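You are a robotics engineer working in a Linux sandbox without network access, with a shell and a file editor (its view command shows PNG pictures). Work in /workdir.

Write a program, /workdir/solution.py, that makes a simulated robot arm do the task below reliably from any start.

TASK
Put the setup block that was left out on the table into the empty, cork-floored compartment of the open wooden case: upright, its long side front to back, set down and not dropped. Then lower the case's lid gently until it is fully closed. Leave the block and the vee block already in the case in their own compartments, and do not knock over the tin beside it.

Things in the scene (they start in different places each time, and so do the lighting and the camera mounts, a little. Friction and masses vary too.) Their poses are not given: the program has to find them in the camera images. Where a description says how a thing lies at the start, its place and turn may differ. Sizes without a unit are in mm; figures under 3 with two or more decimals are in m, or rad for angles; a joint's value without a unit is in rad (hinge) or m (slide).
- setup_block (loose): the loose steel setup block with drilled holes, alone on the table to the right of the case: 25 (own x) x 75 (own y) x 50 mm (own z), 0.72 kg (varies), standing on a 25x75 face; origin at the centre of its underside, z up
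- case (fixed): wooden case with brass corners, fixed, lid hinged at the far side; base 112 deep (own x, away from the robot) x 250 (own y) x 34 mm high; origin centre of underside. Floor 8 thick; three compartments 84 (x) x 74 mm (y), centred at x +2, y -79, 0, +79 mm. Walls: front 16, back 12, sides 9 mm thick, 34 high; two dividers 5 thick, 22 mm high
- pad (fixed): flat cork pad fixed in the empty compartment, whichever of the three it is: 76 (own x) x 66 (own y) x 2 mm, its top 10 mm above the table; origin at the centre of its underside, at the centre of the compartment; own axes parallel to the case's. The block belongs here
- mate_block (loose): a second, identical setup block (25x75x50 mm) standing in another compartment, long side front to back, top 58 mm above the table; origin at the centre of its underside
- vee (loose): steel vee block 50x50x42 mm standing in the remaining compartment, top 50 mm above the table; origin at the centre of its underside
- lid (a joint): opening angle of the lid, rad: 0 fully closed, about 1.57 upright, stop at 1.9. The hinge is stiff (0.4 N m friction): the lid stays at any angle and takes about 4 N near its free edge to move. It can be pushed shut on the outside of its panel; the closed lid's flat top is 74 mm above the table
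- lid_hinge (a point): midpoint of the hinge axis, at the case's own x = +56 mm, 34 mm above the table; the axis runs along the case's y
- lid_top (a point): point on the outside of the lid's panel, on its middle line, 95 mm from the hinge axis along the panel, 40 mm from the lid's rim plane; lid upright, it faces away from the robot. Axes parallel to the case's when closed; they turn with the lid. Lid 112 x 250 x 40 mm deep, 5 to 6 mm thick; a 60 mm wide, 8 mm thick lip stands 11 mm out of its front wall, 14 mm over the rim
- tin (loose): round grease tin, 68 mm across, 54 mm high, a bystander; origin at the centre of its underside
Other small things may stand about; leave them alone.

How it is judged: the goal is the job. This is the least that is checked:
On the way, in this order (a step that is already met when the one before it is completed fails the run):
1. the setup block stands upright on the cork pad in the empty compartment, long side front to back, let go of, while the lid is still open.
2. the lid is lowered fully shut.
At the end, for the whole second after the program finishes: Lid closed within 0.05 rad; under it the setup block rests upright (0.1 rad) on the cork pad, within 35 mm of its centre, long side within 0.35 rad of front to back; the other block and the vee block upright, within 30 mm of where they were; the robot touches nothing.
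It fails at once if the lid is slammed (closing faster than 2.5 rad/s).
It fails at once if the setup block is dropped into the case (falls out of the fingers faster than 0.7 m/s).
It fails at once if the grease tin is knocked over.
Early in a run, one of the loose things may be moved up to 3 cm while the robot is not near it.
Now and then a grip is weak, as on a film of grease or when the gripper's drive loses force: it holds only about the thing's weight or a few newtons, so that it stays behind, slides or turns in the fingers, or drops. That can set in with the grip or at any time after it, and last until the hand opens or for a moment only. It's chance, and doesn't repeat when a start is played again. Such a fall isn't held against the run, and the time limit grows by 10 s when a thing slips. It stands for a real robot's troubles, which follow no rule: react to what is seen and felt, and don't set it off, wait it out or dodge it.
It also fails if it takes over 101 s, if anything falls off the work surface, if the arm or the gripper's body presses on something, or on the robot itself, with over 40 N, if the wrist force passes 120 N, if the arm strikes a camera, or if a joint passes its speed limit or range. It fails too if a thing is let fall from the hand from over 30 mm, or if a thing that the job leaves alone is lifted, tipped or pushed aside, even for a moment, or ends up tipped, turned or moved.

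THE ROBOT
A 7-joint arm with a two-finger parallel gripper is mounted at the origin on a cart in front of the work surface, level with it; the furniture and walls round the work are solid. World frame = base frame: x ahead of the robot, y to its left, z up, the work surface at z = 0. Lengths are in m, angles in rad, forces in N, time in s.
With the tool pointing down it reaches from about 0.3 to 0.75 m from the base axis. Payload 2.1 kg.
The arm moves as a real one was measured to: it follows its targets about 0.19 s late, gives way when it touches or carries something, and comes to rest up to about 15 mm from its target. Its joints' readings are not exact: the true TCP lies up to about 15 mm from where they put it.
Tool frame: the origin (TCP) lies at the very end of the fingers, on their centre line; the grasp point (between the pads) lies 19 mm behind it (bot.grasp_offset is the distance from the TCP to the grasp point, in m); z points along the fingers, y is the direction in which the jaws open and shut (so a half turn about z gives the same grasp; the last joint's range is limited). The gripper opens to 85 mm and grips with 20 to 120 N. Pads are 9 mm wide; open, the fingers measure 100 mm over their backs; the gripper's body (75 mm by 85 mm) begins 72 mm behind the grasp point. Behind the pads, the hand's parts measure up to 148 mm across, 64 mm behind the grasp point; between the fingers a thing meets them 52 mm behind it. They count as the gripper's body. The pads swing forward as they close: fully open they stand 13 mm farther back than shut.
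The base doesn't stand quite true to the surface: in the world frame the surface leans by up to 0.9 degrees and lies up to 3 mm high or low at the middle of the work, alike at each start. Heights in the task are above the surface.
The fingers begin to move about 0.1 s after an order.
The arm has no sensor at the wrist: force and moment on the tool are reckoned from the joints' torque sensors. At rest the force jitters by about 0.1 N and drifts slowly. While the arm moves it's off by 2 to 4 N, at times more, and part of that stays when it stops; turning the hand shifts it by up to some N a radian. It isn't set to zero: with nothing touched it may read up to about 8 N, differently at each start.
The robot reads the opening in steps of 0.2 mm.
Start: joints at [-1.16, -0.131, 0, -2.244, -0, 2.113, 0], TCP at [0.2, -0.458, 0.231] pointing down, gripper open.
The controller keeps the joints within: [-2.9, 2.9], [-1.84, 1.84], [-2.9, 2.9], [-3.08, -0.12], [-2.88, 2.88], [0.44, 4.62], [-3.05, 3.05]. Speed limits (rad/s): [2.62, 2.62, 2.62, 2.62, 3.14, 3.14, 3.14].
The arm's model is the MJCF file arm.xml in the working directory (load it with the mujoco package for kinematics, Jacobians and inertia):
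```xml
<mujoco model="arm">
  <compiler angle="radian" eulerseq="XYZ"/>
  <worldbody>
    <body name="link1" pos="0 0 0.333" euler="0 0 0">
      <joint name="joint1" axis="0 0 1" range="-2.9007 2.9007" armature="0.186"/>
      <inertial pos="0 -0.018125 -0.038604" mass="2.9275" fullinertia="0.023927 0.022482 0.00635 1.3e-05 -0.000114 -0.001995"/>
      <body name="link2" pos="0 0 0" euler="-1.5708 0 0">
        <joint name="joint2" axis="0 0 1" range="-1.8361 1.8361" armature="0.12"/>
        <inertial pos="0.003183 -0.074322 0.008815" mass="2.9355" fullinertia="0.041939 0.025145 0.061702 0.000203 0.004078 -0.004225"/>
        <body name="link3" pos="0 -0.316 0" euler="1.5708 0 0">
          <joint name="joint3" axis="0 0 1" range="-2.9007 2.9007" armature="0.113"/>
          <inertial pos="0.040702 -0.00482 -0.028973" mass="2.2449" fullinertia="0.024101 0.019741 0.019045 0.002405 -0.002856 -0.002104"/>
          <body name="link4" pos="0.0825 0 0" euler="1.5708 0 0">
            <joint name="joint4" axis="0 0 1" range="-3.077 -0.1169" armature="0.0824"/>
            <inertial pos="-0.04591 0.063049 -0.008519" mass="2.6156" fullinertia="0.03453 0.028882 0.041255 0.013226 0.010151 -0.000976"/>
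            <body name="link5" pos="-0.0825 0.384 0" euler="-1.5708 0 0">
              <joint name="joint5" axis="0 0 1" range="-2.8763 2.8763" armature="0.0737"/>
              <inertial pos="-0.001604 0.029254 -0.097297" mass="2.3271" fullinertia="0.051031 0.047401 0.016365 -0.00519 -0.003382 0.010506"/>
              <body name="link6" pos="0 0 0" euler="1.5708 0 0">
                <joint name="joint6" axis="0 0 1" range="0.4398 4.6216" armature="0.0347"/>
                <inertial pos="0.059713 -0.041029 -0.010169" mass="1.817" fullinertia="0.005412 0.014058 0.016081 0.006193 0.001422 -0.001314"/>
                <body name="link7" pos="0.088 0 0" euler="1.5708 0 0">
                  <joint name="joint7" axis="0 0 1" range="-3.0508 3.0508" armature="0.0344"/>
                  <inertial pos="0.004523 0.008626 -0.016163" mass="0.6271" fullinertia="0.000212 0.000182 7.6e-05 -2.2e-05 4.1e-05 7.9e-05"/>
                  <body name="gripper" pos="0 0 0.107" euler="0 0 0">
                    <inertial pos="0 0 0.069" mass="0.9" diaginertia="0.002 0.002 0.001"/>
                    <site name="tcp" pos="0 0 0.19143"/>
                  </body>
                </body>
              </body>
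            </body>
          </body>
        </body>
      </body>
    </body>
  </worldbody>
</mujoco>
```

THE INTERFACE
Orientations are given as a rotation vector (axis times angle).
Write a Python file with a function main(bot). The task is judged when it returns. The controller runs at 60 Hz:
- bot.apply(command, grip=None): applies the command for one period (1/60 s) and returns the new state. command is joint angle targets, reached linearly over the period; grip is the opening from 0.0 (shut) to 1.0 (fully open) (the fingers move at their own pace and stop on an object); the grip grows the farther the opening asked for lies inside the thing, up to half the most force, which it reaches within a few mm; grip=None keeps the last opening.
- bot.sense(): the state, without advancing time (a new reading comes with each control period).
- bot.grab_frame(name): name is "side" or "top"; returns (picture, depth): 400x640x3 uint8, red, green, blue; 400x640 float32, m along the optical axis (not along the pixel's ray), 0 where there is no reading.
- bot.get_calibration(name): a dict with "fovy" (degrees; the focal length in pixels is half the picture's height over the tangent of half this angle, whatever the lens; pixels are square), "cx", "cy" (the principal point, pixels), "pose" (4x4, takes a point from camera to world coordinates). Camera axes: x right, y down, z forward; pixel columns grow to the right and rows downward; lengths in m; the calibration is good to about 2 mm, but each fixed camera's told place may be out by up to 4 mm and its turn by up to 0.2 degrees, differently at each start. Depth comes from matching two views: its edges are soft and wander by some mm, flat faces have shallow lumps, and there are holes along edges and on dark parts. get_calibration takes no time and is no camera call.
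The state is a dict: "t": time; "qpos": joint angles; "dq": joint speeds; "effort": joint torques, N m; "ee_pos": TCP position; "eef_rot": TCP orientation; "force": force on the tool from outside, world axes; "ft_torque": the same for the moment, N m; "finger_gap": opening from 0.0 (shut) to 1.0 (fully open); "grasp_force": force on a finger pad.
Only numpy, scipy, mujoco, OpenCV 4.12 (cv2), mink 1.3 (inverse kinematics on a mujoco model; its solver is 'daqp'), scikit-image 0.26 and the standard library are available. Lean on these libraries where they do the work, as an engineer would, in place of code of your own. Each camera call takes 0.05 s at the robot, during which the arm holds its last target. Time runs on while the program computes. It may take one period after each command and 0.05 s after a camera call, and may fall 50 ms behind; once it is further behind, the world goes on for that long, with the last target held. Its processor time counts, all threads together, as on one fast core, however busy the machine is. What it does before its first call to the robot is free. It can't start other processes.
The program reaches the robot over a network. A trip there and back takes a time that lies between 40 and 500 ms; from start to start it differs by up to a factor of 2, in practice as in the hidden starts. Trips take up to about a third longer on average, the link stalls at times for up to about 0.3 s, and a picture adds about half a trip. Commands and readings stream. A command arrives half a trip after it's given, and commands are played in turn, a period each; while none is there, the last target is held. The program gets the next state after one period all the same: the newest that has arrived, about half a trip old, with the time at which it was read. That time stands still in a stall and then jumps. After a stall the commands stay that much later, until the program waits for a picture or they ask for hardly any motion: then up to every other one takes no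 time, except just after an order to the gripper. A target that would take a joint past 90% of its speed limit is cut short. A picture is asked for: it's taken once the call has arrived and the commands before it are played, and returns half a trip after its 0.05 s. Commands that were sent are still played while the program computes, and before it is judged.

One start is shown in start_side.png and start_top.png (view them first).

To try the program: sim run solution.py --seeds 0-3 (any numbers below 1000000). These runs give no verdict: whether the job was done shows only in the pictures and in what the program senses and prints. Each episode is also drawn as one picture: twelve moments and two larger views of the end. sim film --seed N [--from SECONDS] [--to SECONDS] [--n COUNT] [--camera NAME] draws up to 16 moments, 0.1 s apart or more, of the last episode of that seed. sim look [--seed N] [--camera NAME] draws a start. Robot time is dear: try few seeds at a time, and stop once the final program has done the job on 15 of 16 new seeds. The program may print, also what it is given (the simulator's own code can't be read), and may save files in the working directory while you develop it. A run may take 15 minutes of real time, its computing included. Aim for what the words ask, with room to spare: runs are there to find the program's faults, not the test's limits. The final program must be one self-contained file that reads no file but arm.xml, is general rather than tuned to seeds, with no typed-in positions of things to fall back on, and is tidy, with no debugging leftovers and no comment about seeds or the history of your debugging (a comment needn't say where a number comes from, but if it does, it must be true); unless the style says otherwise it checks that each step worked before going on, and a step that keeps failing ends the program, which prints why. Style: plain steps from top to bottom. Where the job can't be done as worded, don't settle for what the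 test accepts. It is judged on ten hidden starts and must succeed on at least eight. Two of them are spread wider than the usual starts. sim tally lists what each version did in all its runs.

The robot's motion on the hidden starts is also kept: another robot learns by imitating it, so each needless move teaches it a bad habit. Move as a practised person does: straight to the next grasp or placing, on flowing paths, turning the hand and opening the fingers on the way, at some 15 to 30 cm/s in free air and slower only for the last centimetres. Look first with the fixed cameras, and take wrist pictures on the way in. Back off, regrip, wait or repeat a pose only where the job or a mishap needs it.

View /workdir/start_side.png

View /workdir/start_top.png

```bash
cd /workdir; ls -la; sim --help; sim run --help; sim look --help; sim film --help; nproc; python -V
```

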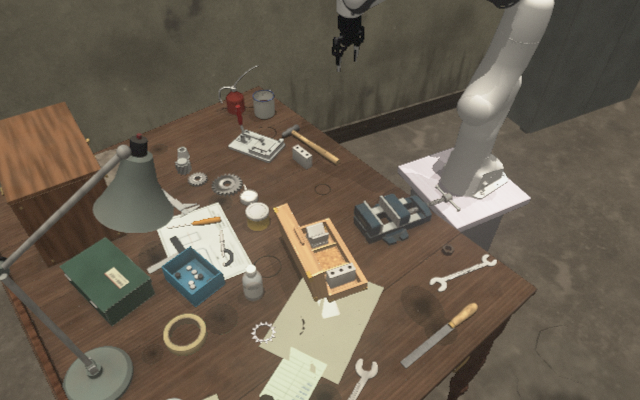

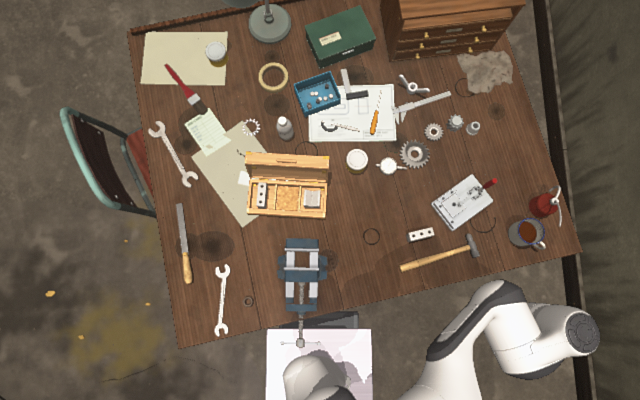

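```text
total 764
drwxr-xr-x  3 agent agent   4096 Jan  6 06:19 .
drwxr-xr-x 23 root  root    4096 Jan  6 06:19 ..
-rw-r--r--  1 agent agent   2520 Jan  1  1970 arm.xml
drwxr-xr-x  2 agent agent   4096 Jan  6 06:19 pics
-rw-r--r--  1 agent agent 388272 Jan  1  1970 start_side.png
-rw-r--r--  1 agent agent 375651 Jan  1  1970 start_top.png
usage: sim [-h] {run,look,film,tally} ...

positional arguments:
  {run,look,film,tally}

options:
  -h, --help            show this help message and exit
usage: sim run [-h] [--seeds SEEDS] [--film] program

positional arguments:
  program

options:
  -h, --help     show this help message and exit
  --seeds SEEDS
  --film
usage: sim look [-h] [--seed SEED] [--camera CAMERA]

options:
  -h, --help       show this help message and exit
  --seed SEED
  --camera CAMERA
usage: sim film [-h] [--seed SEED] [--from START] [--to STOP] [--n N]
                [--camera CAMERA]

options:
  -h, --help       show this help message and exit
  --seed SEED
  --from START
  --to STOP
  --n N
  --camera CAMERA
4
Python 3.13.15
```

```bash
cd /workdir; mkdir -p data; cat > cap.py <<'E'
import numpy as np, pickle, time, os
def main(bot):
    d={}
    s=bot.sense(); d['s']=s
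    for n in ('top','side'):
        d[n]=[bot.grab_frame(n) for _ in range(2)]
        d[n+'_cal']=bot.get_calibration(n)
        print(bot.sense()['t'])
    k=len(os.listdir('data'))
    pickle.dump(d,open(f'data/{time.time():.3f}.pkl','wb'))
    print(s, d['top_cal'], d['side_cal'], bot.grasp_offset, [a for a in dir(bot) if a[0]!='_'])
E
time sim run cap.py --seeds 0-7; ls data pics
```

```text
seed 0: ran (3.26 s)
  peaks (forces smoothed over 0.04 s; joint_speed as a share of its limit): {'wrist_N': 0.04, 'joint_speed': 0.0}
  printed:
    0.8333
    1.8167
    {'t': 0.0, 'qpos': array([-1.16001325e+00, -1.29270722e-01,  2.51920479e-05, -2.24309212e+00,
           -3.53489424e-08,  2.11235309e+00,  2.48271634e-05]), 'dq': array([-9.92453080e-04, -6.19398029e-05, -1.01750181e-03,  2.94679165e-07,
            2.63274655e-04,  1.44710642e-03,  3.25207257e-04]), 'effort': array([ -0.728704  , -27.59957491,  -0.79785137,  24.22022283,
             0.44014717,   2.69795377,   0.09773587]), 'ee_pos': array([ 0.1996864, -0.4584259,  0.2306523]), 'eef_rot': array([-2.62714240e+00,  1.72124537e+00,  1.93157215e-03]), 'force': array([ 1.46389224,  1.13236566, -1.78946513]), 'ft_torque': array([ 0.16968509, -0.16494047,  0.03329993]), 'grasp_force': 0.0, 'finger_gap': 1.000983606557377} {'fovy': 48.85285655265413, 'cx': 315.30351065490606, 'cy': 198.7629110190395, 'pose': array([[ 0.00402525, -0.98303379,  0.18338036,  0.30874755],
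           [-0.99998534, -0.00462121, -0.00282264,  0.02412768],
           [ 0.00362219, -0.18336631, -0.98303798,  1.38999489],
           [ 0.        ,  0.        ,  0.        ,  1.        ]])} {'fovy': 44.87340306068703, 'cx': 316.0937065352519, 'cy': 205.25695881213844, 'pose': array([[-0.88793796,  0.32709764, -0.32337797,  0.95842572],
           [ 0.45995784,  0.62803282, -0.627705  ,  0.82077978],
           [-0.00222885, -0.70610333, -0.70810531,  1.03762707],
           [ 0.        ,  0.        ,  0.        ,  1.        ]])} 0.0187 ['PlanningError', 'apply', 'get_calibration', 'grab_frame', 'grasp_offset', 'sense']
seed 1: ran (3.21 s, 0.07 s of it while the program computed)
  peaks (forces smoothed over 0.04 s; joint_speed as a share of its limit): {'wrist_N': 0.04, 'joint_speed': 0.0}
  printed:
    0.825
    1.775
    {'t': 0.0, 'qpos': array([-1.15999730e+00, -1.29256099e-01,  2.94045756e-06, -2.24310800e+00,
            4.47192989e-06,  2.11239529e+00, -6.71037061e-06]), 'dq': array([-0.00084293,  0.0003178 ,  0.00093334,  0.00088488,  0.00039163,
            0.00067096,  0.00061815]), 'effort': array([ 8.48171988e-01, -2.70476109e+01,  7.72633044e-01,  2.29577307e+01,
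            7.46636442e-01,  2.21849722e+00,  1.02764084e-02]), 'ee_pos': array([ 0.19968646, -0.4584306 ,  0.23064139]), 'eef_rot': array([-2.62716293e+00,  1.72121545e+00,  1.91039036e-03]), 'force': array([-0.29585522, -2.27821495, -0.49377985]), 'ft_torque': array([-0.01622945, -0.00079078, -0.04332655]), 'grasp_force': 0.0, 'finger_gap': 1.000983606557377} {'fovy': 48.85285655265413, 'cx': 315.30351065490606, 'cy': 198.7629110190395, 'pose': array([[-0.01908016, -0.9870876 ,  0.15904094,  0.31097252],
           [-0.99979944,  0.01786885, -0.00904302,  0.01267894],
           [ 0.00608437, -0.15918158, -0.98723057,  1.38709254],
           [ 0.        ,  0.        ,  0.        ,  1.        ]])} {'fovy': 44.87340306068703, 'cx': 316.0937065352519, 'cy': 205.25695881213844, 'pose': array([[-8.83244326e-01,  3.34674773e-01, -3.28439122e-01,
             9.76148137e-01],
           [ 4.68912922e-01,  6.30934855e-01, -6.18095365e-01,
             8.26004409e-01],
           [ 3.62764163e-04, -6.99938572e-01, -7.14202957e-01,
             1.06043268e+00],
           [ 0.00000000e+00,  0.00000000e+00,  0.00000000e+00,
             1.00000000e+00]])} 0.0187 ['PlanningError', 'apply', 'get_calibration', 'grab_frame', 'grasp_offset', 'sense']
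seed 2: ran (2.96 s)
  peaks (forces smoothed over 0.04 s; joint_speed as a share of its limit): {'wrist_N': 0.04, 'joint_speed': 0.0}
  printed:
    0.675
    1.55
    {'t': 0.0, 'qpos': array([-1.15997582e+00, -1.29255553e-01,  1.32024947e-05, -2.24309360e+00,
           -1.28874491e-05,  2.11240810e+00,  3.92312424e-06]), 'dq': array([ 0.00066748,  0.00072577,  0.00044211, -0.00074515,  0.0002654 ,
            0.00014922,  0.00030208]), 'effort': array([  0.25358576, -27.54455463,   0.17835046,  24.06725274,
             0.56529144,   2.55939482,   0.03581609]), 'ee_pos': array([ 0.19970146, -0.45843487,  0.23064884]), 'eef_rot': array([-2.62721230e+00,  1.72119152e+00,  1.88936214e-03]), 'force': array([-0.12448228,  0.11740093, -1.85467623]), 'ft_torque': array([ 0.04232612, -0.1324219 , -0.01600013]), 'grasp_force': 0.0, 'finger_gap': 1.000983606557377} {'fovy': 48.85285655265413, 'cx': 315.30351065490606, 'cy': 198.7629110190395, 'pose': array([[-2.87201405e-02, -9.83675529e-01,  1.77644609e-01,
             2.95719764e-01],
           [-9.99567057e-01,  2.93987526e-02,  1.18848047e-03,
             6.14014779e-03],
           [-6.39160905e-03, -1.77533566e-01, -9.84093990e-01,
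             1.41386576e+00],
           [ 0.00000000e+00,  0.00000000e+00,  0.00000000e+00,
             1.00000000e+00]])} {'fovy': 44.87340306068703, 'cx': 316.0937065352519, 'cy': 205.25695881213844, 'pose': array([[-0.87917162,  0.34892965, -0.32450786,  0.98062868],
           [ 0.47643718,  0.63218611, -0.61102238,  0.81971386],
           [-0.00805446, -0.69180114, -0.72204314,  1.05513437],
           [ 0.        ,  0.        ,  0.        ,  1.        ]])} 0.0187 ['PlanningError', 'apply', 'get_calibration', 'grab_frame', 'grasp_offset', 'sense']
seed 3: ran (3.28 s, 0.11 s of it while the program computed)
  peaks (forces smoothed over 0.04 s; joint_speed as a share of its limit): {'wrist_N': 0.04, 'joint_speed': 0.0}
  printed:
    0.9
    1.8417
    {'t': 0.0, 'qpos': array([-1.15999130e+00, -1.29258424e-01, -2.73392695e-06, -2.24309542e+00,
            2.59465600e-05,  2.11238689e+00,  8.95439888e-06]), 'dq': array([ 0.00013374,  0.00092758, -0.00037246, -0.00050708, -0.00022999,
           -0.00072735,  0.00016873]), 'effort': array([ -0.39356314, -25.75443877,  -0.49284881,  22.4832091 ,
             0.60840544,   2.25951137,   0.10157066]), 'ee_pos': array([ 0.19969208, -0.45843152,  0.23064759]), 'eef_rot': array([-2.62712985e+00,  1.72124329e+00,  1.88539772e-03]), 'force': array([0.89892202, 0.79048315, 1.63499662]), 'ft_torque': array([-0.01636841, -0.07780941,  0.0330055 ]), 'grasp_force': 0.0, 'finger_gap': 1.000983606557377} {'fovy': 48.85285655265413, 'cx': 315.30351065490606, 'cy': 198.7629110190395, 'pose': array([[-0.01244397, -0.98603158,  0.16609294,  0.31116233],
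           [-0.99991062,  0.01308309,  0.00275437,  0.00558433],
           [-0.0048889 , -0.16604382, -0.98610626,  1.40907281],
           [ 0.        ,  0.        ,  0.        ,  1.        ]])} {'fovy': 44.87340306068703, 'cx': 316.0937065352519, 'cy': 205.25695881213844, 'pose': array([[-0.89940084,  0.30341895, -0.3146666 ,  0.95820462],
           [ 0.43646634,  0.66285316, -0.6083772 ,  0.81636019],
           [ 0.02398458, -0.68451634, -0.72860285,  1.05167711],
           [ 0.        ,  0.        ,  0.        ,  1.        ]])} 0.0187 ['PlanningError', 'apply', 'get_calibration', 'grab_frame', 'grasp_offset', 'sense']
seed 4: ran (4.05 s, 0.05 s of it while the program computed)
  peaks (forces smoothed over 0.04 s; joint_speed as a share of its limit): {'wrist_N': 0.04, 'joint_speed': 0.0}
  printed:
    1.1667
    2.5417
    {'t': 0.0, 'qpos': array([-1.15999354e+00, -1.29255428e-01,  8.69688748e-06, -2.24308262e+00,
            7.80027426e-06,  2.11238580e+00, -2.56702931e-05]), 'dq': array([-2.65571661e-04, -9.25333547e-05, -6.40097438e-04,  2.41448999e-04,
            1.62177754e-04, -3.10023373e-04,  1.66080797e-04]), 'effort': array([  1.69534201, -26.91962411,   1.56248153,  23.55288784,
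             1.32780184,   2.52209451,   0.19671061]), 'ee_pos': array([ 0.19969454, -0.45843572,  0.23065187]), 'eef_rot': array([-2.62719142e+00,  1.72118397e+00,  1.88859635e-03]), 'force': array([-3.13778159, -0.98481533, -0.53390399]), 'ft_torque': array([-0.15096118,  0.43790467,  0.16979977]), 'grasp_force': 0.0, 'finger_gap': 1.000983606557377} {'fovy': 48.85285655265413, 'cx': 315.30351065490606, 'cy': 198.7629110190395, 'pose': array([[-0.03111619, -0.98224168,  0.18502179,  0.31273075],
           [-0.99950513,  0.02972362, -0.0102962 ,  0.01117325],
           [ 0.00461384, -0.18525061, -0.98268048,  1.38455091],
           [ 0.        ,  0.        ,  0.        ,  1.        ]])} {'fovy': 44.87340306068703, 'cx': 316.0937065352519, 'cy': 205.25695881213844, 'pose': array([[-0.90831997,  0.28005694, -0.31068142,  0.9652624 ],
           [ 0.41740187,  0.65489095, -0.62999486,  0.82796402],
           [ 0.02702801, -0.70191592, -0.71174681,  1.06103001],
           [ 0.        ,  0.        ,  0.        ,  1.        ]])} 0.0187 ['PlanningError', 'apply', 'get_calibration', 'grab_frame', 'grasp_offset', 'sense']
seed 5: ran (4.15 s, 0.07 s of it while the program computed)
  peaks (forces smoothed over 0.04 s; joint_speed as a share of its limit): {'wrist_N': 0.04, 'joint_speed': 0.0}
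  printed:
    1.3
    2.6333
    {'t': 0.0, 'qpos': array([-1.15999009e+00, -1.29272346e-01,  4.54807027e-06, -2.24311975e+00,
            1.08313065e-05,  2.11236575e+00, -3.05029077e-05]), 'dq': array([-4.71464236e-04, -5.44855086e-04,  1.40272156e-04, -1.56452040e-05,
            2.20724059e-04, -1.39483144e-03, -4.26763187e-04]), 'effort': array([ 6.68942684e-01, -2.66614713e+01,  5.40668434e-01,  2.29033034e+01,
            9.89445274e-01,  2.04708752e+00,  2.57121519e-02]), 'ee_pos': array([ 0.19968684, -0.45841716,  0.23064153]), 'eef_rot': array([-2.62717298e+00,  1.72116701e+00,  1.93876246e-03]), 'force': array([-0.44025516, -1.07742013, -0.46355012]), 'ft_torque': array([-0.41090737,  0.18636606, -0.02993368]), 'grasp_force': 0.0, 'finger_gap': 1.000983606557377} {'fovy': 48.85285655265413, 'cx': 315.30351065490606, 'cy': 198.7629110190395, 'pose': array([[-0.03676785, -0.98110368,  0.1899571 ,  0.28677436],
           [-0.99932201,  0.03646077, -0.00511236,  0.01175257],
           [-0.00191023, -0.19001628, -0.98177908,  1.41419415],
           [ 0.        ,  0.        ,  0.        ,  1.        ]])} {'fovy': 44.87340306068703, 'cx': 316.0937065352519, 'cy': 205.25695881213844, 'pose': array([[-0.86451279,  0.36636726, -0.34408237,  0.98807352],
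           [ 0.50255591,  0.61997961, -0.60254696,  0.8159897 ],
           [-0.00742943, -0.69383018, -0.72010033,  1.04511148],
           [ 0.        ,  0.        ,  0.        ,  1.        ]])} 0.0187 ['PlanningError', 'apply', 'get_calibration', 'grab_frame', 'grasp_offset', 'sense']
seed 6: ran (2.87 s)
  peaks (forces smoothed over 0.04 s; joint_speed as a share of its limit): {'wrist_N': 0.04, 'joint_speed': 0.0}
  printed:
    0.675
    1.45
    {'t': 0.0, 'qpos': array([-1.16001469e+00, -1.29274967e-01,  3.97176106e-06, -2.24310226e+00,
           -1.81900082e-05,  2.11240534e+00, -2.89631586e-06]), 'dq': array([ 9.74757551e-05, -1.72580635e-04, -4.96967150e-04,  3.17082278e-04,
           -2.18738437e-05, -3.72494882e-04,  2.62915027e-04]), 'effort': array([  0.12138006, -26.71267907,   0.03161486,  23.8674233 ,
             0.35132123,   2.87059917,  -0.30504387]), 'ee_pos': array([ 0.19967752, -0.45844254,  0.23065434]), 'eef_rot': array([-2.62718519e+00,  1.72124596e+00,  1.88170776e-03]), 'force': array([0.10309499, 2.04048309, 0.08814665]), 'ft_torque': array([ 0.31134789,  0.00257948, -0.35281636]), 'grasp_force': 0.0, 'finger_gap': 1.000983606557377} {'fovy': 48.85285655265413, 'cx': 315.30351065490606, 'cy': 198.7629110190395, 'pose': array([[ 2.27732245e-02, -9.84480663e-01,  1.74009209e-01,
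             2.95434008e-01],
           [-9.99740345e-01, -2.22882852e-02,  4.74070041e-03,
            -7.47094498e-03],
           [-7.88761014e-04, -1.74071987e-01, -9.84732614e-01,
             1.41360861e+00],
           [ 0.00000000e+00,  0.00000000e+00,  0.00000000e+00,
             1.00000000e+00]])} {'fovy': 44.87340306068703, 'cx': 316.0937065352519, 'cy': 205.25695881213844, 'pose': array([[-0.88434846,  0.33793055, -0.32207258,  0.96228804],
           [ 0.46677846,  0.65008942, -0.59958454,  0.81386721],
           [ 0.00675804, -0.68057821, -0.73264428,  1.06024678],
           [ 0.        ,  0.        ,  0.        ,  1.        ]])} 0.0187 ['PlanningError', 'apply', 'get_calibration', 'grab_frame', 'grasp_offset', 'sense']
seed 7: ran (3.2 s)
  peaks (forces smoothed over 0.04 s; joint_speed as a share of its limit): {'wrist_N': 0.04, 'joint_speed': 0.0}
  printed:
    0.8583
    1.7333
    {'t': 0.0, 'qpos': array([-1.16000884e+00, -1.29254883e-01,  5.72092887e-07, -2.24312588e+00,
            7.92889816e-06,  2.11237092e+00, -3.73500735e-06]), 'dq': array([ 7.63548410e-05,  4.51293792e-04,  6.68449889e-04, -5.85718786e-04,
            1.46808717e-04,  2.94835351e-04, -2.16829432e-04]), 'effort': array([ 3.16796933e-01, -2.66473408e+01,  1.94844770e-01,  2.27322085e+01,
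            6.60650557e-01,  2.07495835e+00, -8.02563409e-03]), 'ee_pos': array([ 0.19967479, -0.45841929,  0.23063044]), 'eef_rot': array([-2.62712463e+00,  1.72122537e+00,  1.96465805e-03]), 'force': array([ 0.5340546 , -1.33302854, -0.05236949]), 'ft_torque': array([-0.1608602 , -0.05259798, -0.0510229 ]), 'grasp_force': 0.0, 'finger_gap': 1.000983606557377} {'fovy': 48.85285655265413, 'cx': 315.30351065490606, 'cy': 198.7629110190395, 'pose': array([[-0.01619939, -0.98613339,  0.16516209,  0.31276269],
           [-0.99953155,  0.01168164, -0.02828825,  0.02265737],
           [ 0.02596662, -0.16554297, -0.98586067,  1.38326946],
           [ 0.        ,  0.        ,  0.        ,  1.        ]])} {'fovy': 44.87340306068703, 'cx': 316.0937065352519, 'cy': 205.25695881213844, 'pose': array([[-0.89408839,  0.30559832, -0.32743797,  0.96065539],
           [ 0.44735242,  0.64513511, -0.61941626,  0.80064227],
           [ 0.02194917, -0.70029305, -0.71351796,  1.03066689],
           [ 0.        ,  0.        ,  0.        ,  1.        ]])} 0.0187 ['PlanningError', 'apply', 'get_calibration', 'grab_frame', 'grasp_offset', 'sense']
8 run
data:
1799216397.972.pkl
1799216398.452.pkl
1799216398.900.pkl
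1799216399.070.pkl
1799216423.672.pkl
1799216424.019.pkl
1799216426.059.pkl
1799216428.391.pkl

pics:

real	0m53.535s
user	0m0.043s
sys	0m0.000s
```

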